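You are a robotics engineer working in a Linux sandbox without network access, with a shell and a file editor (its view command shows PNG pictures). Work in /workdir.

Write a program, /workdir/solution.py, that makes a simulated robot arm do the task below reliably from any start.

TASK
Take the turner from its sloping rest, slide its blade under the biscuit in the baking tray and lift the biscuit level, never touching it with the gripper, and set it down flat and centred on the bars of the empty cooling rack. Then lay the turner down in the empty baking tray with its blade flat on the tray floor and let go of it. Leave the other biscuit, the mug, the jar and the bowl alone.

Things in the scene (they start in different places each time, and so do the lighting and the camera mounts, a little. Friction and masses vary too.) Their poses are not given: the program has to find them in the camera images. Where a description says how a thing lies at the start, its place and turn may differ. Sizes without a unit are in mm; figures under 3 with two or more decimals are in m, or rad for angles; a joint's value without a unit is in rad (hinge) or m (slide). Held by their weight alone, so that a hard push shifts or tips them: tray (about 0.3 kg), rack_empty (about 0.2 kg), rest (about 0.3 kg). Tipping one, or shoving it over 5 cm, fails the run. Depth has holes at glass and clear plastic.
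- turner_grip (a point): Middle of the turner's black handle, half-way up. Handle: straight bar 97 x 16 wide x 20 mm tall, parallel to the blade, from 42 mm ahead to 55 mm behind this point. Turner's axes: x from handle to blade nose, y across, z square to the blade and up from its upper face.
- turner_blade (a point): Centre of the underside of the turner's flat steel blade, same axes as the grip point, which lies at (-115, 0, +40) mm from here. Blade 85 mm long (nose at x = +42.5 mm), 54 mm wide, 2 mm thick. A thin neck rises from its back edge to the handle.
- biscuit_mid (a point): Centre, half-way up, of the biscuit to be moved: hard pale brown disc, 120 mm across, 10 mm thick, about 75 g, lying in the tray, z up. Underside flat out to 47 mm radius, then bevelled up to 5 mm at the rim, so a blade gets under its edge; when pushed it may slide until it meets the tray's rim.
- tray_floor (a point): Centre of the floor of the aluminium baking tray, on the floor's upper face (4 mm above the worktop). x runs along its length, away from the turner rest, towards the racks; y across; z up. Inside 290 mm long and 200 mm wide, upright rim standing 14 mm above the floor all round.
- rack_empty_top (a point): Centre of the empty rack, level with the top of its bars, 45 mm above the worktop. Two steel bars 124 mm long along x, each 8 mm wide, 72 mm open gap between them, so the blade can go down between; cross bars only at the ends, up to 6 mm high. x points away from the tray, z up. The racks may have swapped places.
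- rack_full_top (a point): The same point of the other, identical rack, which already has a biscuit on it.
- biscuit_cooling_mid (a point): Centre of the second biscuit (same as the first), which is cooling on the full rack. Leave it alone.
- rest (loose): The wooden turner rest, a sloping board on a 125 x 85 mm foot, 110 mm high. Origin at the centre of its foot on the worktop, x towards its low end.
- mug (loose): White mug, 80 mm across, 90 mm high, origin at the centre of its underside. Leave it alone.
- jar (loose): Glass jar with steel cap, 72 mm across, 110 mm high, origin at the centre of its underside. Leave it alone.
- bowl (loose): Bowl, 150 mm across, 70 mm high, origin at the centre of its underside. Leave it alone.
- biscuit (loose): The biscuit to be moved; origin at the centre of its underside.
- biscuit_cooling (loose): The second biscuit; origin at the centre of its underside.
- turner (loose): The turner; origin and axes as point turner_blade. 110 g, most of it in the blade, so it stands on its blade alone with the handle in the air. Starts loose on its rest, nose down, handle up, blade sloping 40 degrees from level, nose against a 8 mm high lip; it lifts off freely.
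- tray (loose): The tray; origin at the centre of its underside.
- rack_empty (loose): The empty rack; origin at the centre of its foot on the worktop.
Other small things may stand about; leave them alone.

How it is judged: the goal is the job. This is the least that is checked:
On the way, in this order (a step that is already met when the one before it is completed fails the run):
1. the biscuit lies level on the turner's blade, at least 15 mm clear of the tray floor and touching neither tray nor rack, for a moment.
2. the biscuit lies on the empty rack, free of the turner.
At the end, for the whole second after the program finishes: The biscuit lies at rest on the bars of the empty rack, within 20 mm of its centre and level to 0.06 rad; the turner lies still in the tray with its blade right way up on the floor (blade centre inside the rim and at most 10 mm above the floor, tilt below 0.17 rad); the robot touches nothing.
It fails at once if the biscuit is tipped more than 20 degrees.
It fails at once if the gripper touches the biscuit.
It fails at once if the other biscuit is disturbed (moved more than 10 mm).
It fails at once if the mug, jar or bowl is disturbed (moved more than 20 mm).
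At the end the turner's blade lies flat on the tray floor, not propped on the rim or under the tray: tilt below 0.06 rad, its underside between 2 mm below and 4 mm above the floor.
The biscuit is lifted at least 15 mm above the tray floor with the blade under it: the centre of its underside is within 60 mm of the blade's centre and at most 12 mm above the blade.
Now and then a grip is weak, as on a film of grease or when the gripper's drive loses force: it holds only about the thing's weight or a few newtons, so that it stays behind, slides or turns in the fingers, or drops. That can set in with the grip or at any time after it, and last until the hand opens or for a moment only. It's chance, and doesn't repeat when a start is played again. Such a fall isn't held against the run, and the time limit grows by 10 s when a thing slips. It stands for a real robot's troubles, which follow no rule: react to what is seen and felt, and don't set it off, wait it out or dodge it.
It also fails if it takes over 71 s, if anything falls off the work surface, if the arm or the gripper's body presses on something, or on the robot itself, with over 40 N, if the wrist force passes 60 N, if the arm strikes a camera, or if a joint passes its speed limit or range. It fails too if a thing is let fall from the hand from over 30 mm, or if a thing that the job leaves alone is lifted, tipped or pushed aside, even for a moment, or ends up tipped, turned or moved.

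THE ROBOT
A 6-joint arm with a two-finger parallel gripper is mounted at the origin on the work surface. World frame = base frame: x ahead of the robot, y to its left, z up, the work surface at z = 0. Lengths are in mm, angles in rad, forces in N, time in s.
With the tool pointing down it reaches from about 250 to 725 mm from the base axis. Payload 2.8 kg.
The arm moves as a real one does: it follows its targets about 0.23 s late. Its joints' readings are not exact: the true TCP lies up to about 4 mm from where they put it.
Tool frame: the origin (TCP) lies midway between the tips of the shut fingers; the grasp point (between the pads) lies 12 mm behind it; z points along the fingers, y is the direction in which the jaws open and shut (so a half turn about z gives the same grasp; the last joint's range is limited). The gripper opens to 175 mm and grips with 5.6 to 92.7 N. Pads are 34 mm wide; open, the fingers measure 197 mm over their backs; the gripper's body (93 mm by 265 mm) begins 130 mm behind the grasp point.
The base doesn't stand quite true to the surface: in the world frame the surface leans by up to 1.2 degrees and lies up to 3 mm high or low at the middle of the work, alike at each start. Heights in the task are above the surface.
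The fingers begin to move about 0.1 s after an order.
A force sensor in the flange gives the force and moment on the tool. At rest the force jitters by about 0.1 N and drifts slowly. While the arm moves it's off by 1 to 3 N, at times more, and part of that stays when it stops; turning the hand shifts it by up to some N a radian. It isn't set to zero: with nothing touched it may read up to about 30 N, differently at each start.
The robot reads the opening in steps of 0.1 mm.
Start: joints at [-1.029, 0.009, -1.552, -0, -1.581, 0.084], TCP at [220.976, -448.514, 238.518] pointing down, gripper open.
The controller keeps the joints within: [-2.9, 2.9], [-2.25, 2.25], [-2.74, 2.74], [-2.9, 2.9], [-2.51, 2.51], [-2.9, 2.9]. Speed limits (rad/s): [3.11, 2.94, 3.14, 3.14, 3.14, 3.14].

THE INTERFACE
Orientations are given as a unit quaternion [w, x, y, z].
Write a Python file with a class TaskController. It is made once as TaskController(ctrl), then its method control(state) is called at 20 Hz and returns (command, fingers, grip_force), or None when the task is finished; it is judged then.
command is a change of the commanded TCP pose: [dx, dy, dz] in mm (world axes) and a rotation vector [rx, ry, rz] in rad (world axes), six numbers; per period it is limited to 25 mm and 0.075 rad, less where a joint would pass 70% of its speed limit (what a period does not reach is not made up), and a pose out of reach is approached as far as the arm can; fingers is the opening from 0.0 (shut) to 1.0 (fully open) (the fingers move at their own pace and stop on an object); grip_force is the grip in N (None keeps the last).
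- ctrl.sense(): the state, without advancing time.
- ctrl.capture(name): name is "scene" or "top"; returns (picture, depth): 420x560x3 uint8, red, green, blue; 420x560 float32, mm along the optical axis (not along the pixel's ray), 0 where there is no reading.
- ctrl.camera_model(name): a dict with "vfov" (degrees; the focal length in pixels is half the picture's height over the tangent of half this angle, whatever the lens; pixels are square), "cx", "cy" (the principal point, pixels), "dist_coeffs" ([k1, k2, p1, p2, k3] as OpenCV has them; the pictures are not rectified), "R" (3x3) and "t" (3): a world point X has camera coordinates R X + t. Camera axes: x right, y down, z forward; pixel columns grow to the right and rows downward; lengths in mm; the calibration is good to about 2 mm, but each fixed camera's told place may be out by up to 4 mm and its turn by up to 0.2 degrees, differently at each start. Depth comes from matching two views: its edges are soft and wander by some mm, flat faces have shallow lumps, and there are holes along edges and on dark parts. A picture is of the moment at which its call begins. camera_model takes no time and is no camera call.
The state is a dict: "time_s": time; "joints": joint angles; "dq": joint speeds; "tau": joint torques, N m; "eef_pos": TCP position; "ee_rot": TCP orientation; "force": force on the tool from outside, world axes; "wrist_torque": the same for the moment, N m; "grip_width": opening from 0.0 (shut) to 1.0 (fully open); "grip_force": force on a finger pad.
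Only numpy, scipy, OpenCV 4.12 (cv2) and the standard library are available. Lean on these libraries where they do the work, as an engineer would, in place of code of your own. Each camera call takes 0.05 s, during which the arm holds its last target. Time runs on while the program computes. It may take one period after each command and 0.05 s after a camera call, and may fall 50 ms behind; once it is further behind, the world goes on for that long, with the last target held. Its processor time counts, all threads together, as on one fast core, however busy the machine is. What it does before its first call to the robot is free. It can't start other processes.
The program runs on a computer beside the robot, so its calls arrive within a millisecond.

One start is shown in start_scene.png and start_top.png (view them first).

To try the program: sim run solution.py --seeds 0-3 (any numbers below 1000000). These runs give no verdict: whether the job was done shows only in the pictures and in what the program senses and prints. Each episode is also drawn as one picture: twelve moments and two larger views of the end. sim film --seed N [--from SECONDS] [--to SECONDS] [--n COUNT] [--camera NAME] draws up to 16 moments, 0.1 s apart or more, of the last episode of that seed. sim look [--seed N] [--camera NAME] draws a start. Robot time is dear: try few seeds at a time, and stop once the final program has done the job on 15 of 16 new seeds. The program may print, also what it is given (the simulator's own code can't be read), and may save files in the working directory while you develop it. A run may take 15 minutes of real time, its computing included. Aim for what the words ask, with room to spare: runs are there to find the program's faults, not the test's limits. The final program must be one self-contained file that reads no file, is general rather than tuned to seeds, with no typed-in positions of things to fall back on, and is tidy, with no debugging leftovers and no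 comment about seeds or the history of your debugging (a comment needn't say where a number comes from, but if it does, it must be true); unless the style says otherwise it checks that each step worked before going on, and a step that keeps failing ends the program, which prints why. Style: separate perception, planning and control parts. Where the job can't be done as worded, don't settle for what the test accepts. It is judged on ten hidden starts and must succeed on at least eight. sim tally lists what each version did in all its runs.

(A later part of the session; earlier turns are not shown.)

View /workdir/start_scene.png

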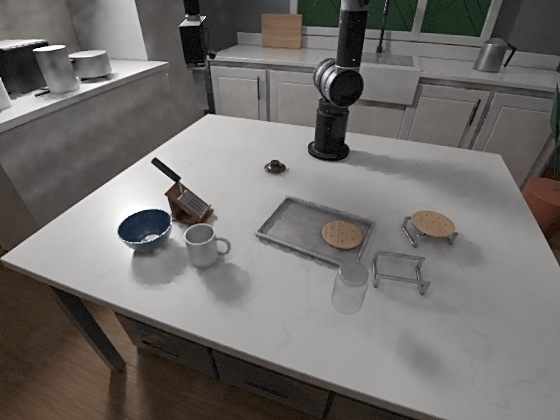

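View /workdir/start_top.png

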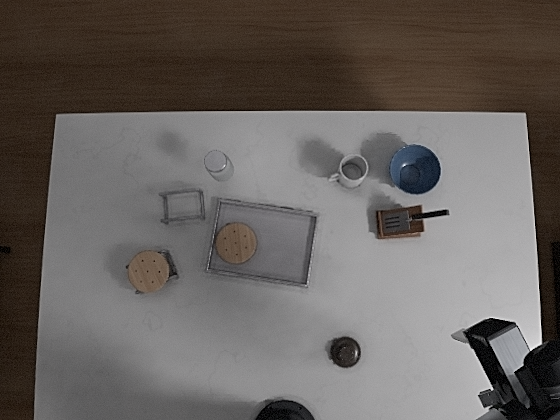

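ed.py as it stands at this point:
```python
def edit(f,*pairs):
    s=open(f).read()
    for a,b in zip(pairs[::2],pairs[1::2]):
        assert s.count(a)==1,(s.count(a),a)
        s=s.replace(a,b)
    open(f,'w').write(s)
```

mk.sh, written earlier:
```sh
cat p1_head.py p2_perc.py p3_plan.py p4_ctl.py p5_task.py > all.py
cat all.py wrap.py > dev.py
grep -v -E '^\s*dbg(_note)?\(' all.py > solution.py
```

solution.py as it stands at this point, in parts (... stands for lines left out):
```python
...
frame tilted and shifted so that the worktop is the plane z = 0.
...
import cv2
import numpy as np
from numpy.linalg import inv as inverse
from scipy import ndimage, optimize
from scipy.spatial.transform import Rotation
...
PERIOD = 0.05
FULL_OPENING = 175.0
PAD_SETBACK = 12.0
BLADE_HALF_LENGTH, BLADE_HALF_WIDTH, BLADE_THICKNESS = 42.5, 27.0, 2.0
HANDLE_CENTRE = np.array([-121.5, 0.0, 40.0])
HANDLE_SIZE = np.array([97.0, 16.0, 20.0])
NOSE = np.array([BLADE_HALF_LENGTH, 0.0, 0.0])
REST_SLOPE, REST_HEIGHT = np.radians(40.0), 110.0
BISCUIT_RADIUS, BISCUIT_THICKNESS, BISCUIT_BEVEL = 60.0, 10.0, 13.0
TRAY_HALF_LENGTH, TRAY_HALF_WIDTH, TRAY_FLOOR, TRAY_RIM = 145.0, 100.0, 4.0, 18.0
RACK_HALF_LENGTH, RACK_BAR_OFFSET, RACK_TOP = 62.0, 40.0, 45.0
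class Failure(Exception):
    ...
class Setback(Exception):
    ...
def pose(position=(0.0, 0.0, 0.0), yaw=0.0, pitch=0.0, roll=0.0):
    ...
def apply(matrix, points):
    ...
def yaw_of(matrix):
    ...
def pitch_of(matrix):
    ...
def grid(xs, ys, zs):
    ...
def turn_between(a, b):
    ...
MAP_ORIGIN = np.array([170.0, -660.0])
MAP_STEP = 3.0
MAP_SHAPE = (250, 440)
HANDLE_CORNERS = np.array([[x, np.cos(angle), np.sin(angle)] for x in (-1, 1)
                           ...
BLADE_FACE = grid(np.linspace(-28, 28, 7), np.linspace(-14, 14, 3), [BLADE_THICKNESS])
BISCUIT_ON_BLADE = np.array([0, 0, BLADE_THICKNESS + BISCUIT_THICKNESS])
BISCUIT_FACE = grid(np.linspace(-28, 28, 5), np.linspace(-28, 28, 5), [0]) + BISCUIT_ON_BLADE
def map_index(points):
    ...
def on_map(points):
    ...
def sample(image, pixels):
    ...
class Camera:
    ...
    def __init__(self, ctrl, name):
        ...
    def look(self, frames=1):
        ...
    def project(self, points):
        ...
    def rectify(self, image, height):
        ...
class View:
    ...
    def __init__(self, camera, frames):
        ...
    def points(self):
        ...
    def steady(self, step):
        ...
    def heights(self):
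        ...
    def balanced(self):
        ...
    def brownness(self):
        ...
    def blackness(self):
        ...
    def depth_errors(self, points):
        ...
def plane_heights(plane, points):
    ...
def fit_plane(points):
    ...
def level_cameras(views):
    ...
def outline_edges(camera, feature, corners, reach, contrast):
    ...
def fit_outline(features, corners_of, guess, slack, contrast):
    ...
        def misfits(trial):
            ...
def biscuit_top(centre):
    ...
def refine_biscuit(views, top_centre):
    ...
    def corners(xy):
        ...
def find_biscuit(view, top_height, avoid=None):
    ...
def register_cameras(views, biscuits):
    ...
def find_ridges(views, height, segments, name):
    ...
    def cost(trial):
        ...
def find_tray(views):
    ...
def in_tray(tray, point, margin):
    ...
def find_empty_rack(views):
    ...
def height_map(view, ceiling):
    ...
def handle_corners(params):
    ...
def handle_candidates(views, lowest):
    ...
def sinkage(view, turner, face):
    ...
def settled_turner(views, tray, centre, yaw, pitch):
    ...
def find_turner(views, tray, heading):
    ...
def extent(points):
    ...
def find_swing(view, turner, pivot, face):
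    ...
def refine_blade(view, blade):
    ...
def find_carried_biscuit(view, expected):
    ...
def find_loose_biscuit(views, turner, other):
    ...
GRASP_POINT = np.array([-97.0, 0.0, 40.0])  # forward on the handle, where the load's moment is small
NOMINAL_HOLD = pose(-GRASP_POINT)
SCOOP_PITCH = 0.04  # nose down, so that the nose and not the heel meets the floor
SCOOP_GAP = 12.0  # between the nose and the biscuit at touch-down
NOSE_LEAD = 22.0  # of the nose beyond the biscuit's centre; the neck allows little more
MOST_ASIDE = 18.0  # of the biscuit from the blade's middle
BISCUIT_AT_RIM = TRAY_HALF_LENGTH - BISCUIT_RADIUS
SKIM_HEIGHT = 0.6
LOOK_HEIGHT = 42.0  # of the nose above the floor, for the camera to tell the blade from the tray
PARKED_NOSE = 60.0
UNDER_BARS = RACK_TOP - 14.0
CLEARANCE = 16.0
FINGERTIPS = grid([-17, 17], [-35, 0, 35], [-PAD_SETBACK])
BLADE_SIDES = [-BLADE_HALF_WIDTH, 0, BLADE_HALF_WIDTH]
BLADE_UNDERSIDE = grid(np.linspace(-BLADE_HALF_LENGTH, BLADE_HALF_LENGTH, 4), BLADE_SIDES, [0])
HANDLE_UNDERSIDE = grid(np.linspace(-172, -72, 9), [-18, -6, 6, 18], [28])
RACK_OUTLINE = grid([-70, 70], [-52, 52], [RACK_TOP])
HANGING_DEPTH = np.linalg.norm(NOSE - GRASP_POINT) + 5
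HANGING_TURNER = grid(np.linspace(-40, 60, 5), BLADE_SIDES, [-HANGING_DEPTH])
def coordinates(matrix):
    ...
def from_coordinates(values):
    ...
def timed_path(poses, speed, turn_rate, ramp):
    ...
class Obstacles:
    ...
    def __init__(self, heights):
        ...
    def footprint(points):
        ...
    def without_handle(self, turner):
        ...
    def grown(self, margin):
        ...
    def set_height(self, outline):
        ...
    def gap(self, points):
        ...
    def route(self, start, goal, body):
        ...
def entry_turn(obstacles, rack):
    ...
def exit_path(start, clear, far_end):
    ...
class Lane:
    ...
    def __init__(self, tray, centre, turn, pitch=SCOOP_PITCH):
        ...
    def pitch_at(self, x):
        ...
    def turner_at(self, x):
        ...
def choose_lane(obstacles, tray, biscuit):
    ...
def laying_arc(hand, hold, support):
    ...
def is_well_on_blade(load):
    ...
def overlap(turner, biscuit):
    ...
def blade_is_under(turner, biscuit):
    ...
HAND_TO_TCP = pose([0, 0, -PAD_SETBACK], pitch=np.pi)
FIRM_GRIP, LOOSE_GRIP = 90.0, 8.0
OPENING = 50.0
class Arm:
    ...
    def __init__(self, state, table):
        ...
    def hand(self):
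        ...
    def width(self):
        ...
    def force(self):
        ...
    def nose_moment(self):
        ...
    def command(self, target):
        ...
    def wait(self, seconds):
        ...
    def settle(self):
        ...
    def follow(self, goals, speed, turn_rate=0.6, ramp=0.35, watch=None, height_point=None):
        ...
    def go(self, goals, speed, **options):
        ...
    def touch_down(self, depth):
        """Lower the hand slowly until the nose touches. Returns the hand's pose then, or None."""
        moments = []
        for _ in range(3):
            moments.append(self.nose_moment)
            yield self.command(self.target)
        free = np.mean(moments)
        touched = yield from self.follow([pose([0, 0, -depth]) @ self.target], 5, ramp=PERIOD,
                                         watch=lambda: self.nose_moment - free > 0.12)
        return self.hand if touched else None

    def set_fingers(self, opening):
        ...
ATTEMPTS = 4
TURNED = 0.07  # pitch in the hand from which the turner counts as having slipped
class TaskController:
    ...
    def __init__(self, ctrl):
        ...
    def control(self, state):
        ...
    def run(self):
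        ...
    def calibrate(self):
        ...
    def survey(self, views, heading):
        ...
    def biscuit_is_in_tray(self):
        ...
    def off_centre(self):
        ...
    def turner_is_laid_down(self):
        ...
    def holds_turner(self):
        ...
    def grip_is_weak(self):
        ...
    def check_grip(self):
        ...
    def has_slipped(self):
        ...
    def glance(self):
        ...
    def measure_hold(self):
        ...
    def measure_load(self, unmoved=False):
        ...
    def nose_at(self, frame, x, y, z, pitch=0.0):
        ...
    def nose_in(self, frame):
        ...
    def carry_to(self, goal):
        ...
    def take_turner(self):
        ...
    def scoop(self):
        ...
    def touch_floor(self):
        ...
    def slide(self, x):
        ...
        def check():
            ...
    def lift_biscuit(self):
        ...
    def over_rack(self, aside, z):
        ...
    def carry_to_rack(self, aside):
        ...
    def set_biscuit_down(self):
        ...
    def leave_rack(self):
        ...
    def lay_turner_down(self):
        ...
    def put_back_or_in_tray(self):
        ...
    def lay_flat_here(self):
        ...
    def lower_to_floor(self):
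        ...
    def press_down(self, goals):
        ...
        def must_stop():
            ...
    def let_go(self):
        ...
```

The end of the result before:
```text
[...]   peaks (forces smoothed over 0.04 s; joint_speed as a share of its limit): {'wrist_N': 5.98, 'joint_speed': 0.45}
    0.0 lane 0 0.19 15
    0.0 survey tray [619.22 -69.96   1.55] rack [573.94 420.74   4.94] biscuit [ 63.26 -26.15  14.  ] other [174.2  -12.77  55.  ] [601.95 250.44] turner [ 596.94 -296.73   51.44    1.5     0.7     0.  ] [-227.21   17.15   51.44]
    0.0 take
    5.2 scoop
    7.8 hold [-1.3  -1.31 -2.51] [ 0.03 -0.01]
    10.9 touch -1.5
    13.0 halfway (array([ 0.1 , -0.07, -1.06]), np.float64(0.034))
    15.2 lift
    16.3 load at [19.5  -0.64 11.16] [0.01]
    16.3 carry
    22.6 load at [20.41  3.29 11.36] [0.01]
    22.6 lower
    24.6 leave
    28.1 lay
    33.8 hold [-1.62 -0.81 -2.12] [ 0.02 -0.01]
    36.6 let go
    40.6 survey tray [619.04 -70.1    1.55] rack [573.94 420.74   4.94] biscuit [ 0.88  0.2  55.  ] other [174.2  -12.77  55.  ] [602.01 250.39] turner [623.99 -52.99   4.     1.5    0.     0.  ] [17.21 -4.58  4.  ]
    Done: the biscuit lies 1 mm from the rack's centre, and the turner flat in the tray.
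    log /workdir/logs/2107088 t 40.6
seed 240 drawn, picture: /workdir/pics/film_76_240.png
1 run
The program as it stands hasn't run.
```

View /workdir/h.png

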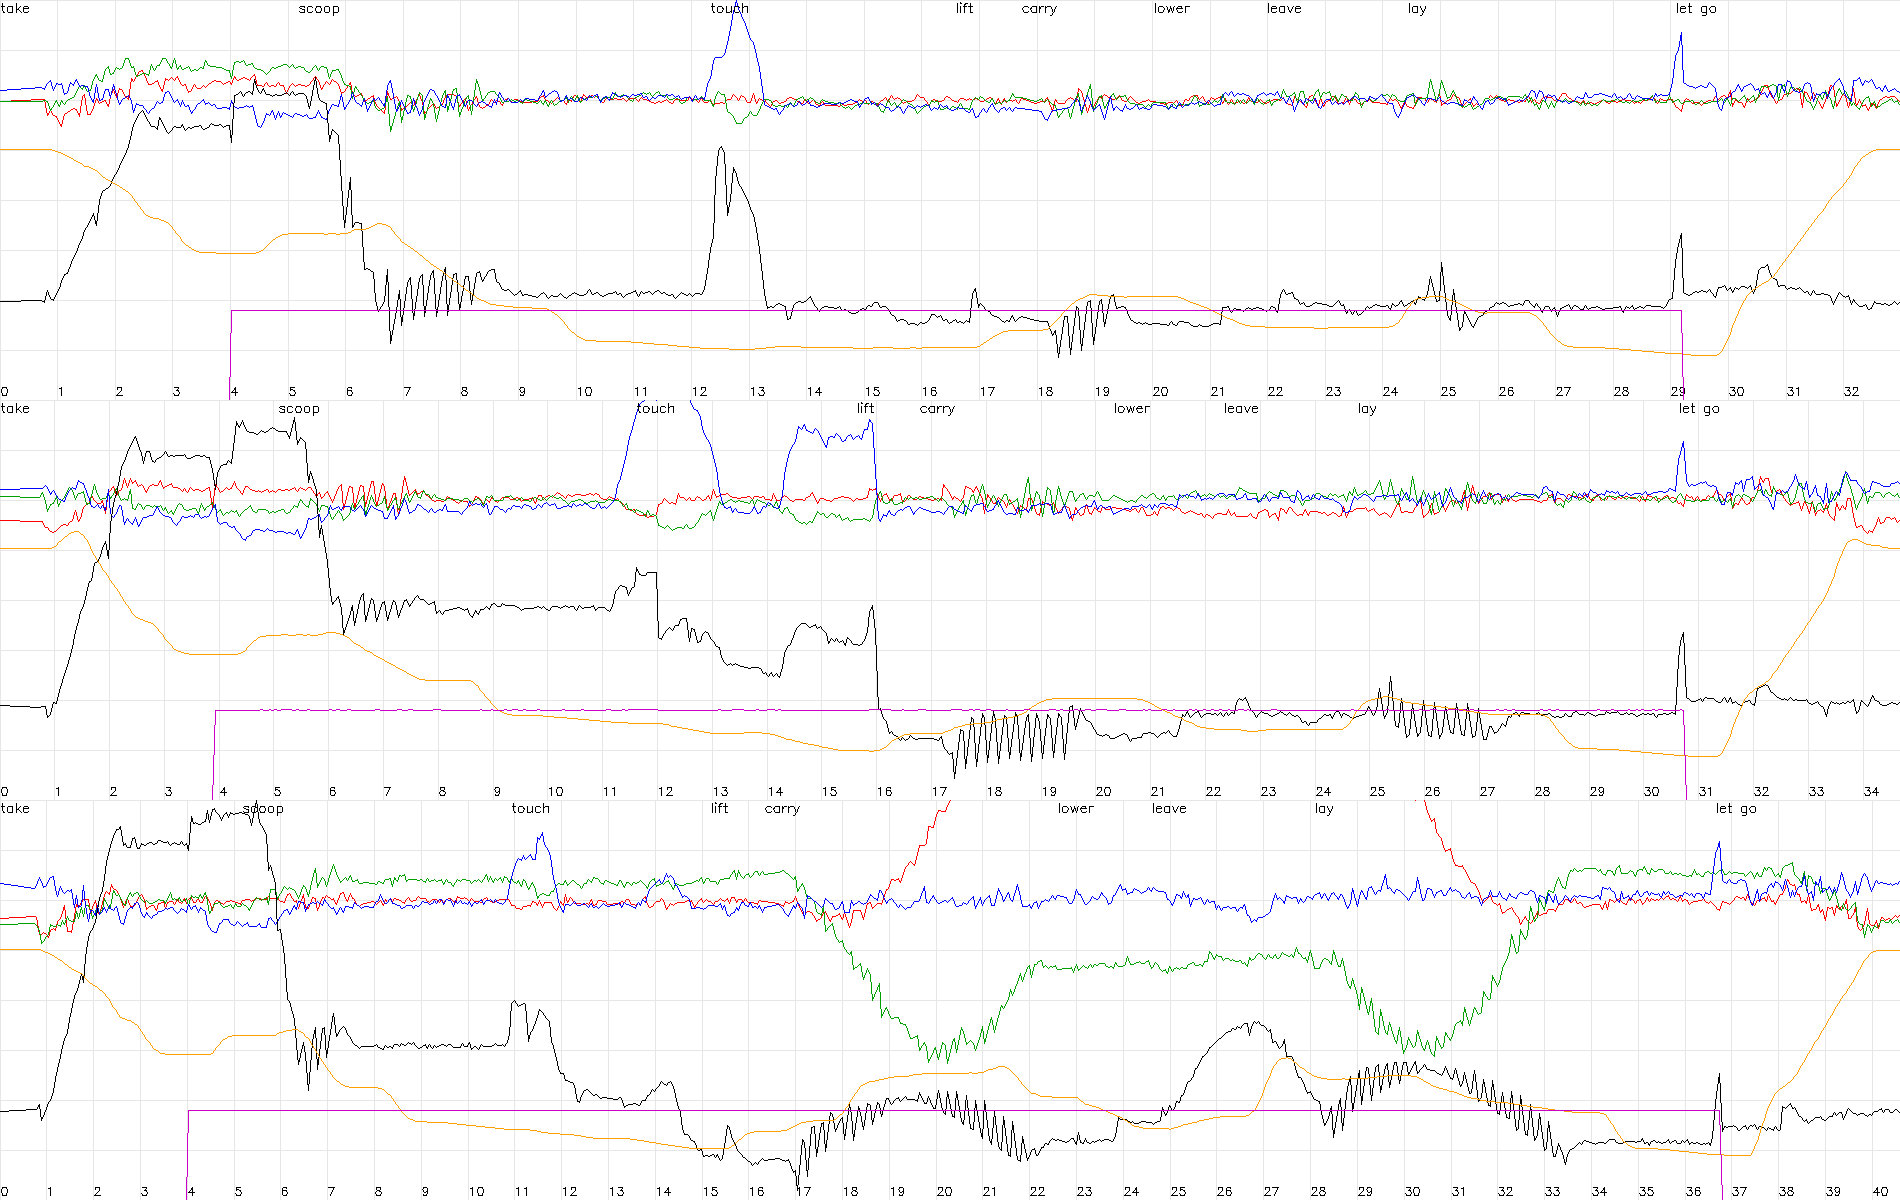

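```bash
cd /workdir; sim tally | tail -3; python3 - <<'E'
from ed import edit
s=open('p4_ctl.py').read()
a=s.index('        moments = []');b=s.index('        return self.hand if touched')
s=s[:a]+'''        def felt():
            return np.array([self.nose_moment, self.force[2]])

        readings = []
        for _ in range(3):
            readings.append(felt())
            yield self.command(self.target)
        limits = np.mean(readings, axis=0) + [0.12, 2.5]
        touched = yield from self.follow([pose([0, 0, -depth]) @ self.target], 5, ramp=PERIOD,
                                         watch=lambda: np.any(felt() > limits))
'''+s[b:]
open('p4_ctl.py','w').write(s)
E
sh mk.sh; awk 'length>120' solution.py; sed -n 340,800p solution.py
```

```text
version 23, idle.py: 1 runs, on seeds 1003; peak wrist force 0 N, highest fall 0 mm, largest shift of a thing to be left alone 0 mm
version 24, dev.py: 3 runs, on seeds 106,240,1003; peak wrist force 13 N, highest fall 0 mm, largest shift of a thing to be left alone 4 mm
The program as it stands hasn't run.
    if -fit.fun < 0.1:
        raise Failure(f"the {name} is not to be seen")
    return pose([*fit.x[:2], 0], fit.x[2])


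def find_tray(views):
    x, y = TRAY_HALF_LENGTH + 2, TRAY_HALF_WIDTH + 2
    corners = [(x, y), (-x, y), (-x, -y), (x, -y)]
    return find_ridges(views, TRAY_RIM, list(zip(corners, corners[1:] + corners[:1])), "tray")


def in_tray(tray, point, margin):
    x, y, _ = apply(inverse(tray), point)
    return abs(x) < TRAY_HALF_LENGTH - margin and abs(y) < TRAY_HALF_WIDTH - margin


def find_empty_rack(views):
    bars = [((-RACK_HALF_LENGTH, y), (RACK_HALF_LENGTH, y)) for y in (-RACK_BAR_OFFSET, RACK_BAR_OFFSET)]
    return find_ridges(views, RACK_TOP, bars, "empty rack")


def height_map(view, ceiling):
    """The greatest height below `ceiling` over each cell of the map.

    Soft depth edges make thin rims, such as the bowl's, read too low, so tall ridges are raised.
    """
    points = view.points()[view.steady(60)]
    points = points[on_map(points) & (points[:, 2] < ceiling)]
    heights = np.zeros(MAP_SHAPE, np.float32)
    np.maximum.at(heights, tuple(np.rint(map_index(points)).astype(int)), points[:, 2])
    heights = ndimage.grey_closing(heights, 3)
    prominence = ndimage.white_tophat(heights, 9)
    return heights + np.where(heights > 32, np.minimum(1.5 * prominence, 24), 0)


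def handle_corners(params):
    """Corners of the handle, whose long edges are rounded, for (centre, yaw, pitch)."""
    return apply(pose(params[:3], *params[3:]), HANDLE_CORNERS)


def handle_candidates(views, lowest):
    """Centres and axes of the black, handle-sized clusters of points above the worktop."""
    clouds = []
    for view in views:
        points = view.points()
        bars = cv2.morphologyEx(view.blackness(), cv2.MORPH_OPEN, np.ones((3, 3), np.uint8))
        bars = cv2.morphologyEx(bars, cv2.MORPH_TOPHAT, np.ones((11, 11), np.uint8))
        points = points[view.steady(20) & (bars > 0.14) & (view.blackness() > -0.85)]
        clouds.append(points[on_map(points) & (points[:, 2] > lowest) & (points[:, 2] < 280)])
    points = np.vstack(clouds).astype(float)
    if not len(points):
        return
    cells = ((points - points.min(axis=0)) / 12).astype(int)
    filled = np.zeros(cells.max(axis=0) + 1, bool)
    filled[tuple(cells.T)] = True
    labels = ndimage.label(filled, np.ones((3, 3, 3)))[0][tuple(cells.T)]
    for label in np.flatnonzero(np.bincount(labels) >= 20):
        cluster = points[labels == label]
        for _ in range(2):
            centre = cluster.mean(axis=0)
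            axes = np.linalg.svd(cluster - centre, full_matrices=False)[2]
            local = (cluster - centre) @ axes.T
            aside = np.linalg.norm(local[:, 1:], axis=1)
            cluster = cluster[aside <= np.percentile(aside, 85)]
        low, high = np.percentile(local[:, 0], [1, 99])
        if 50 < high - low < 125 and np.median(aside) < 12:
            yield centre + axes[0] * (low + high) / 2 - [0, 0, 5], axes[0]


def sinkage(view, turner, face):
    """How far below the points `face` of the turner the seen surface lies; 0 if they are hidden."""
    points = apply(turner, face)
    sight = view.camera.pose[:3, 3] - points.mean(axis=0)
    gaps = view.depth_errors(points) * abs(sight @ turner[:3, 2] / (sight @ view.camera.pose[:3, 2]))
    gaps = gaps[gaps > -20]
    return np.median(gaps) if len(gaps) >= 6 else 0.0


def settled_turner(views, tray, centre, yaw, pitch):
    """The turner's pose from its handle's, made exact if it lies on its rest or flat."""
    if centre[2] > REST_HEIGHT and abs(pitch - REST_SLOPE) < 0.17:
        turner = pose(centre, yaw, REST_SLOPE) @ pose(-HANDLE_CENTRE)
        gap = np.mean([sinkage(view, turner, BLADE_FACE) for view in views])
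        return turner @ pose([0, 0, -np.clip(gap, -6, 6)])
    turner = pose(centre, yaw, pitch) @ pose(-HANDLE_CENTRE)
    support = TRAY_FLOOR if in_tray(tray, turner[:3, 3], 0) else 0.0
    flat = pose([*centre[:2], support + HANDLE_CENTRE[2]], yaw) @ pose(-HANDLE_CENTRE)
    blade_is_down = abs(sinkage(views[0], flat, BLADE_FACE)) < 3.5
    if abs(centre[2] - HANDLE_CENTRE[2] - support) < 7 and abs(pitch) < (0.15 if blade_is_down else 0.07):
        return flat
    return turner


def find_turner(views, tray, heading):
    """Pose of the loose, upright turner. If it lies flat, its nose is taken to be towards `heading`."""
    features = [(view.camera, view.blackness()) for view in views]
    for lowest, least_share in ((REST_HEIGHT + 5, 0.55), (25, 0.72)):
        fits = []
        for centre, axis in handle_candidates(views, lowest):
            if (-axis[2] if abs(axis[2]) > 0.35 else axis @ heading) < 0:
                axis = -axis
            params = [*centre, np.arctan2(axis[1], axis[0]), -np.arcsin(axis[2])]
            for _ in range(2):
                params, shares = fit_outline(features, handle_corners, params, np.array([15, 15, 15, 0.3, 0.3]), 0.08)
            turner = settled_turner(views, tray, params[:3], *params[3:])
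            if np.mean(shares) > least_share and min(apply(turner, [NOSE, -NOSE])[:, 2]) > -10:
                fits.append((np.mean(shares), turner))
        if fits:
            return max(fits, key=lambda fit: fit[0])[1]
    raise Failure("the turner is not to be seen standing upright")


def extent(points):
    """Middle and spread in x and y of the bulk of the points."""
    low, high = np.percentile(points[:, :2], [12, 88], axis=0)
    return (low + high) / 2, high - low


def find_swing(view, turner, pivot, face):
    """The pose `turner`, turned about `pivot` until its points `face` lie on the seen surface; or None."""
    trials = [turner @ pose(pivot, pitch=pitch) @ pose(-pivot) for pitch in np.arange(-0.5, 1.6, 0.025)]
    errors = view.depth_errors(np.vstack([apply(trial, face) for trial in trials]))
    support = np.nan_to_num(np.exp(-(errors / 10) ** 2)).reshape(len(trials), -1).mean(axis=1)
    return trials[support.argmax()] if support.max() > 0.3 else None


def refine_blade(view, blade):
    """Pose of the bare blade in the air, from a close guess."""
    points = apply(inverse(blade), view.points()[view.valid])
    points = points[np.all(np.abs(points - [5, 0, BLADE_THICKNESS]) < [58, 42, 12], axis=1)]
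    plane = fit_plane(points)
    middle, _ = extent(points[np.abs(plane_heights(plane, points) - points[:, 2]) < 4])
    return blade @ pose([*middle, plane_heights(plane, middle) - BLADE_THICKNESS], pitch=-np.arctan(plane[0]))


def find_carried_biscuit(view, expected):
    """Centre of the upper face of the biscuit near the pose `expected`, and its pitch from that pose; or None.

    Shape decides, since glare can wash out the biscuit's colour; colour only refines the place.
    """
    points = apply(inverse(expected), view.points()[view.steady(20)])
    radii = np.linalg.norm(points[:, :2], axis=1)
    near = (radii < BISCUIT_RADIUS + 20) & (np.abs(points[:, 2]) < 30)
    core = points[near & (radii < 0.7 * BISCUIT_RADIUS)]
    if len(core) < 80:
        return None
    points = points[near]
    face = points[np.abs(plane_heights(fit_plane(core), points) - points[:, 2]) < 4]
    middle, spread = extent(face)
    if np.any(np.abs(spread / BISCUIT_RADIUS - 1.3) > 0.35):
        return None
    plane = fit_plane(face[np.linalg.norm(face[:, :2] - middle, axis=1) < BISCUIT_RADIUS - 8])
    guess = apply(expected, [*middle, plane_heights(plane, middle)])
    centre, share = refine_biscuit([view], guess)
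    return (centre if share > 0.45 else guess), -np.arctan(plane[0])


def find_loose_biscuit(views, turner, other):
    """Centre of the upper face of the biscuit to be moved: on a rack, lying low, or sloping on the turner."""
    for support in (TRAY_FLOOR, RACK_TOP):
        biscuit = find_biscuit(views[0], support + BISCUIT_THICKNESS, avoid=other)
        if biscuit is not None:
            return refine_biscuit(views, biscuit)[0]
    found = find_carried_biscuit(views[0], turner @ pose(NOSE / 2 + BISCUIT_ON_BLADE))
    if found is None:
        raise Failure("the biscuit is not to be seen lying flat")
    return found[0]


# ------------------------------------------------------------------ planning
# The hand frame has its origin between the pads and the axes of a well-held turner.

GRASP_POINT = np.array([-97.0, 0.0, 40.0])  # forward on the handle, where the load's moment is small
NOMINAL_HOLD = pose(-GRASP_POINT)
SCOOP_PITCH = 0.04  # nose down, so that the nose and not the heel meets the floor
SCOOP_GAP = 12.0  # between the nose and the biscuit at touch-down
NOSE_LEAD = 22.0  # of the nose beyond the biscuit's centre; the neck allows little more
MOST_ASIDE = 18.0  # of the biscuit from the blade's middle
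BISCUIT_AT_RIM = TRAY_HALF_LENGTH - BISCUIT_RADIUS
SKIM_HEIGHT = 0.6
LOOK_HEIGHT = 42.0  # of the nose above the floor, for the camera to tell the blade from the tray
PARKED_NOSE = 60.0
UNDER_BARS = RACK_TOP - 14.0
CLEARANCE = 16.0

FINGERTIPS = grid([-17, 17], [-35, 0, 35], [-PAD_SETBACK])
BLADE_SIDES = [-BLADE_HALF_WIDTH, 0, BLADE_HALF_WIDTH]
BLADE_UNDERSIDE = grid(np.linspace(-BLADE_HALF_LENGTH, BLADE_HALF_LENGTH, 4), BLADE_SIDES, [0])
HANDLE_UNDERSIDE = grid(np.linspace(-172, -72, 9), [-18, -6, 6, 18], [28])
RACK_OUTLINE = grid([-70, 70], [-52, 52], [RACK_TOP])
HANGING_DEPTH = np.linalg.norm(NOSE - GRASP_POINT) + 5
HANGING_TURNER = grid(np.linspace(-40, 60, 5), BLADE_SIDES, [-HANGING_DEPTH])


def coordinates(matrix):
    """Position, yaw, pitch and roll. Yaw runs from 0 to 2 pi, which the last joint covers without winding up."""
    yaw, pitch, roll = Rotation.from_matrix(matrix[:3, :3]).as_euler("ZYX")
    return np.r_[matrix[:3, 3], yaw % (2 * np.pi), pitch, roll]


def from_coordinates(values):
    return pose(values[:3], *values[3:])


def timed_path(poses, speed, turn_rate, ramp):
    """Coordinates along straight lines through the poses, one row a period, with the corners eased."""
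    keys = np.array([coordinates(matrix) for matrix in poses])
    legs = np.diff(keys, axis=0)
    durations = np.maximum(np.linalg.norm(legs[:, :3], axis=1) / speed, np.linalg.norm(legs[:, 3:], axis=1) / turn_rate)
    key_times = np.r_[0, np.cumsum(durations + 1e-6)]
    window = max(1, round(ramp / PERIOD))
    times = np.arange(1 - window, key_times[-1] / PERIOD + window) * PERIOD
    return np.transpose([np.convolve(np.interp(times, key_times, column), np.ones(window) / window, "valid")
                         for column in keys.T])


class Obstacles:
    """A height map of the worktop, for planning routes over what stands on it."""

    def __init__(self, heights):
        self.heights = heights

    @staticmethod
    def footprint(points):
        cells = np.rint(map_index(points).T[:, ::-1]).astype(np.int32)
        return cv2.fillConvexPoly(np.zeros(MAP_SHAPE, np.uint8), cv2.convexHull(cells), 1) > 0

    def without_handle(self, turner):
        """The map as it will be once the turner is off its rest."""
        cells = self.footprint(apply(turner, grid([-190, -60], [-25, 25], [40])))
        return Obstacles(np.where(cells, np.minimum(self.heights, REST_HEIGHT), self.heights))

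    def grown(self, margin):
        return Obstacles(ndimage.maximum_filter(self.heights, 2 * int(margin / MAP_STEP) + 1))

    def set_height(self, outline):
        """Make the area within the points `outline` as high as they are."""
        self.heights[self.footprint(outline)] = outline[0, 2]

    def gap(self, points):
        """The least height of the points above what lies under them."""
        return np.min(points[:, 2] - ndimage.map_coordinates(self.heights, map_index(points), order=0))

    def route(self, start, goal, body):
        """Hand poses from start to goal, raised where need be to keep the points `body` clear."""
        travel = np.linalg.norm(apply(goal, body) - apply(start, body), axis=1).max()
        line = np.linspace(coordinates(start), coordinates(goal), 2 + int(travel / 12))
        grown = self.grown(CLEARANCE)
        for values in line:
            values[2] += max(0, CLEARANCE - grown.gap(apply(from_coordinates(values), body)))
        z = line[:, 2]
        line[:, 2] = np.minimum(np.maximum.accumulate(z), np.maximum.accumulate(z[::-1])[::-1])
        return [from_coordinates(values) for values in line] + [goal]


def entry_turn(obstacles, rack):
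    """0 or pi: the turn of the rack's frame that leaves room to draw the turner out along its -x axis."""
    blade = grid(np.arange(-168, -73, 3), np.arange(-36, 37, 3), [UNDER_BARS])
    handle = grid(np.arange(-300, -89, 3), np.arange(-30, 31, 3), [UNDER_BARS + GRASP_POINT[2] - PAD_SETBACK - 4])
    for turn in (0.0, np.pi):
        if obstacles.gap(apply(rack @ pose(yaw=turn), np.vstack([blade, handle]))) > 3:
            return turn
    raise Failure("there is no room for the turner at either end of the rack")


def exit_path(start, clear, far_end):
    """Places (x, z, pitch) of the nose, in the rack's frame, on its way out from x = start past x = clear.

    At the end far from the robot the turner comes out nose down, which keeps the wrist within reach.
    """
    if far_end:
        above = RACK_TOP + BISCUIT_THICKNESS + 25
        return [(start, UNDER_BARS, 0), (clear, 16, 0.2), (clear, above, 0.2), (start, above, 0)]
    return [(start, UNDER_BARS, 0), (clear, UNDER_BARS, 0), (clear, RACK_TOP + CLEARANCE, 0)]


class Lane:
    """A straight run for the nose over the tray's floor. The biscuit starts on the origin of `frame`."""

    start = -BISCUIT_RADIUS - SCOOP_GAP

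    def __init__(self, tray, centre, turn, pitch=SCOOP_PITCH):
        self.frame = pose([*centre[:2], TRAY_FLOOR], yaw_of(tray) + turn)
        self.pitch = pitch  # at touch-down
        self.rim = (BISCUIT_AT_RIM - apply(inverse(tray), centre)[0]) / np.cos(turn)  # where the biscuit stops
        self.halfway = self.rim - BISCUIT_RADIUS + 25
        self.end = self.rim + NOSE_LEAD

    def pitch_at(self, x):
        return np.interp(x, [self.start, self.end], [self.pitch, SCOOP_PITCH])

    def turner_at(self, x):
        return self.frame @ pose([x, 0, 0], pitch=self.pitch_at(x)) @ pose(-NOSE)


def choose_lane(obstacles, tray, biscuit):
    """The squarest, flattest lane on which the blade fits in the tray and the handle clears what stands behind."""
    options = [(turn, pitch) for turn in (0, 0.07, -0.07, 0.14, -0.14, 0.21, -0.21)
               for pitch in SCOOP_PITCH + np.arange(0, 0.4, 0.03)]
    options.sort(key=lambda option: 1.5 * abs(option[0]) + option[1])
    for margin in (15, 6):
        grown = obstacles.grown(margin)
        for turn, pitch in options:
            lane = Lane(tray, biscuit, turn, pitch)
            fits = all(in_tray(tray, point, 6) for point in apply(lane.turner_at(lane.start), BLADE_UNDERSIDE))
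            handles = (apply(lane.turner_at(x), HANDLE_UNDERSIDE) for x in np.linspace(lane.start, lane.end, 12))
            if fits and all(grown.gap(handle) > 4 for handle in handles):
                return lane
    raise Failure("there is no room for the turner behind the biscuit")


def laying_arc(hand, hold, support):
    """Hand poses that turn a nose-down turner flat about its nose, which lies at the height `support`."""
    turner = hand @ hold
    nose = apply(turner, NOSE)
    reach = apply(inverse(pose(nose, yaw_of(hand))), hand[:3, 3])
    spot = [*nose[:2], support]
    return [pose(apply(pose(spot, yaw_of(hand), back), reach), yaw_of(hand), pitch_of(hand))
            for back in np.linspace(0, -pitch_of(turner), 10)]


def is_well_on_blade(load):
    """Whether a biscuit whose centre is at `load`, in the turner's frame, can be carried."""
    return 0 < load[0] < BLADE_HALF_LENGTH - 6 and abs(load[1]) < MOST_ASIDE


def overlap(turner, biscuit):
    """How far the blade would have to be drawn back to be out from under the biscuit; negative if it is out."""
    x, y, _ = apply(inverse(turner), biscuit)
    aside = max(abs(y) - BLADE_HALF_WIDTH, 0)
    if aside > BISCUIT_RADIUS:
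        return -np.inf
    return BLADE_HALF_LENGTH + np.sqrt(BISCUIT_RADIUS ** 2 - aside ** 2) - abs(x)


def blade_is_under(turner, biscuit):
    """Whether the blade reaches beyond the biscuit's bevel."""
    return overlap(turner, biscuit) > BISCUIT_BEVEL


# ------------------------------------------------------------------- control
# Motions are generators that yield one command a period.

HAND_TO_TCP = pose([0, 0, -PAD_SETBACK], pitch=np.pi)
FIRM_GRIP, LOOSE_GRIP = 90.0, 8.0
OPENING = 50.0


class Arm:
    """Moves the hand in the table frame and reads the robot's senses."""

    def __init__(self, state, table):
        self.state, self.table = state, table
        self.target = self.hand
        self.opening, self.grip = OPENING, FIRM_GRIP

    @property
    def hand(self):
        tcp = pose(self.state["eef_pos"])
        tcp[:3, :3] = Rotation.from_quat(np.roll(self.state["ee_rot"], -1)).as_matrix()
        return inverse(self.table) @ tcp @ inverse(HAND_TO_TCP)

    @property
    def width(self):
        return self.state["grip_width"] * FULL_OPENING

    @property
    def force(self):
        return np.asarray(self.state["force"])

    @property
    def nose_moment(self):
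        """Moment about the jaws' axis in N m; it grows when the nose is pushed up."""
        return -self.state["wrist_torque"] @ (self.table @ self.target)[:3, 1]

    def command(self, target):
        before, after = (self.table @ matrix @ HAND_TO_TCP for matrix in (self.target, target))
        self.target = target
        turn = Rotation.from_matrix(after[:3, :3] @ before[:3, :3].T).as_rotvec()
        return np.r_[after[:3, 3] - before[:3, 3], turn], self.opening / FULL_OPENING, self.grip

    def wait(self, seconds):
        for _ in range(round(seconds / PERIOD)):
            yield self.command(self.target)

    def settle(self):
        """Wait for the arm to catch up, and reckon the next move from where it is."""
        yield from self.wait(0.35)
        for _ in range(15):
            before = self.hand
            yield self.command(self.target)
            if np.linalg.norm((self.hand - before)[:3, 3]) < 0.12:
                break
        self.target = self.hand

    def follow(self, goals, speed, turn_rate=0.6, ramp=0.35, watch=None, height_point=None):
        """Move through the goals. Stops, and returns True, as soon as `watch()` is true.

        For a `height_point`, in the hand's frame, feedback takes out the height error that joint friction leaves.
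        """
        path = timed_path([self.target, *goals], speed, turn_rate, ramp)
        index, clock, trim = 0, self.state["time_s"], 0.0
        while index < len(path) - 1:
            if watch and watch():
                return True
            late = self.state["time_s"] - clock > 1.5 * PERIOD
            index, clock = min(index + 1 + late, len(path) - 1), self.state["time_s"]
            wanted = from_coordinates(path[index])
            if height_point is not None:
                trim += 0.12 * (apply(wanted, height_point)[2] - apply(self.hand, height_point)[2])
            yield self.command(pose([0, 0, trim]) @ wanted)
        return False

    def go(self, goals, speed, **options):
        """Move through the goals and come to rest on the last."""
        for _ in range(2):
            stopped = yield from self.follow(goals, speed, **options)
            yield from self.settle()
            miss = np.linalg.norm((self.hand - goals[-1])[:3, 3])
            if stopped or miss < 3:
                return stopped
            goals = goals[-1:]
        if miss > 8:
            raise Failure(f"the arm stops {miss:.0f} mm short of its goal")
        return False

    def touch_down(self, depth):
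        """Lower the hand slowly until the nose touches. Returns the hand's pose then, or None."""
        def felt():
            return np.array([self.nose_moment, self.force[2]])

        readings = []
        for _ in range(3):
            readings.append(felt())
            yield self.command(self.target)
        limits = np.mean(readings, axis=0) + [0.12, 2.5]
        touched = yield from self.follow([pose([0, 0, -depth]) @ self.target], 5, ramp=PERIOD,
                                         watch=lambda: np.any(felt() > limits))
        return self.hand if touched else None

    def set_fingers(self, opening):
        self.opening, self.grip = opening, FIRM_GRIP
        yield from self.wait(0.25)
        for _ in range(20):
            before = self.width
            yield self.command(self.target)
            if abs(self.width - before) < 0.3:
                break


# ------------------------------------------------------------- task sequence

ATTEMPTS = 4
TURNED = 0.07  # pitch in the hand from which the turner counts as having slipped


class TaskController:
    """Surveys the scene, does what is left to do, and surveys again until the job is seen to be done."""

    def __init__(self, ctrl):
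        self.ctrl = ctrl
```

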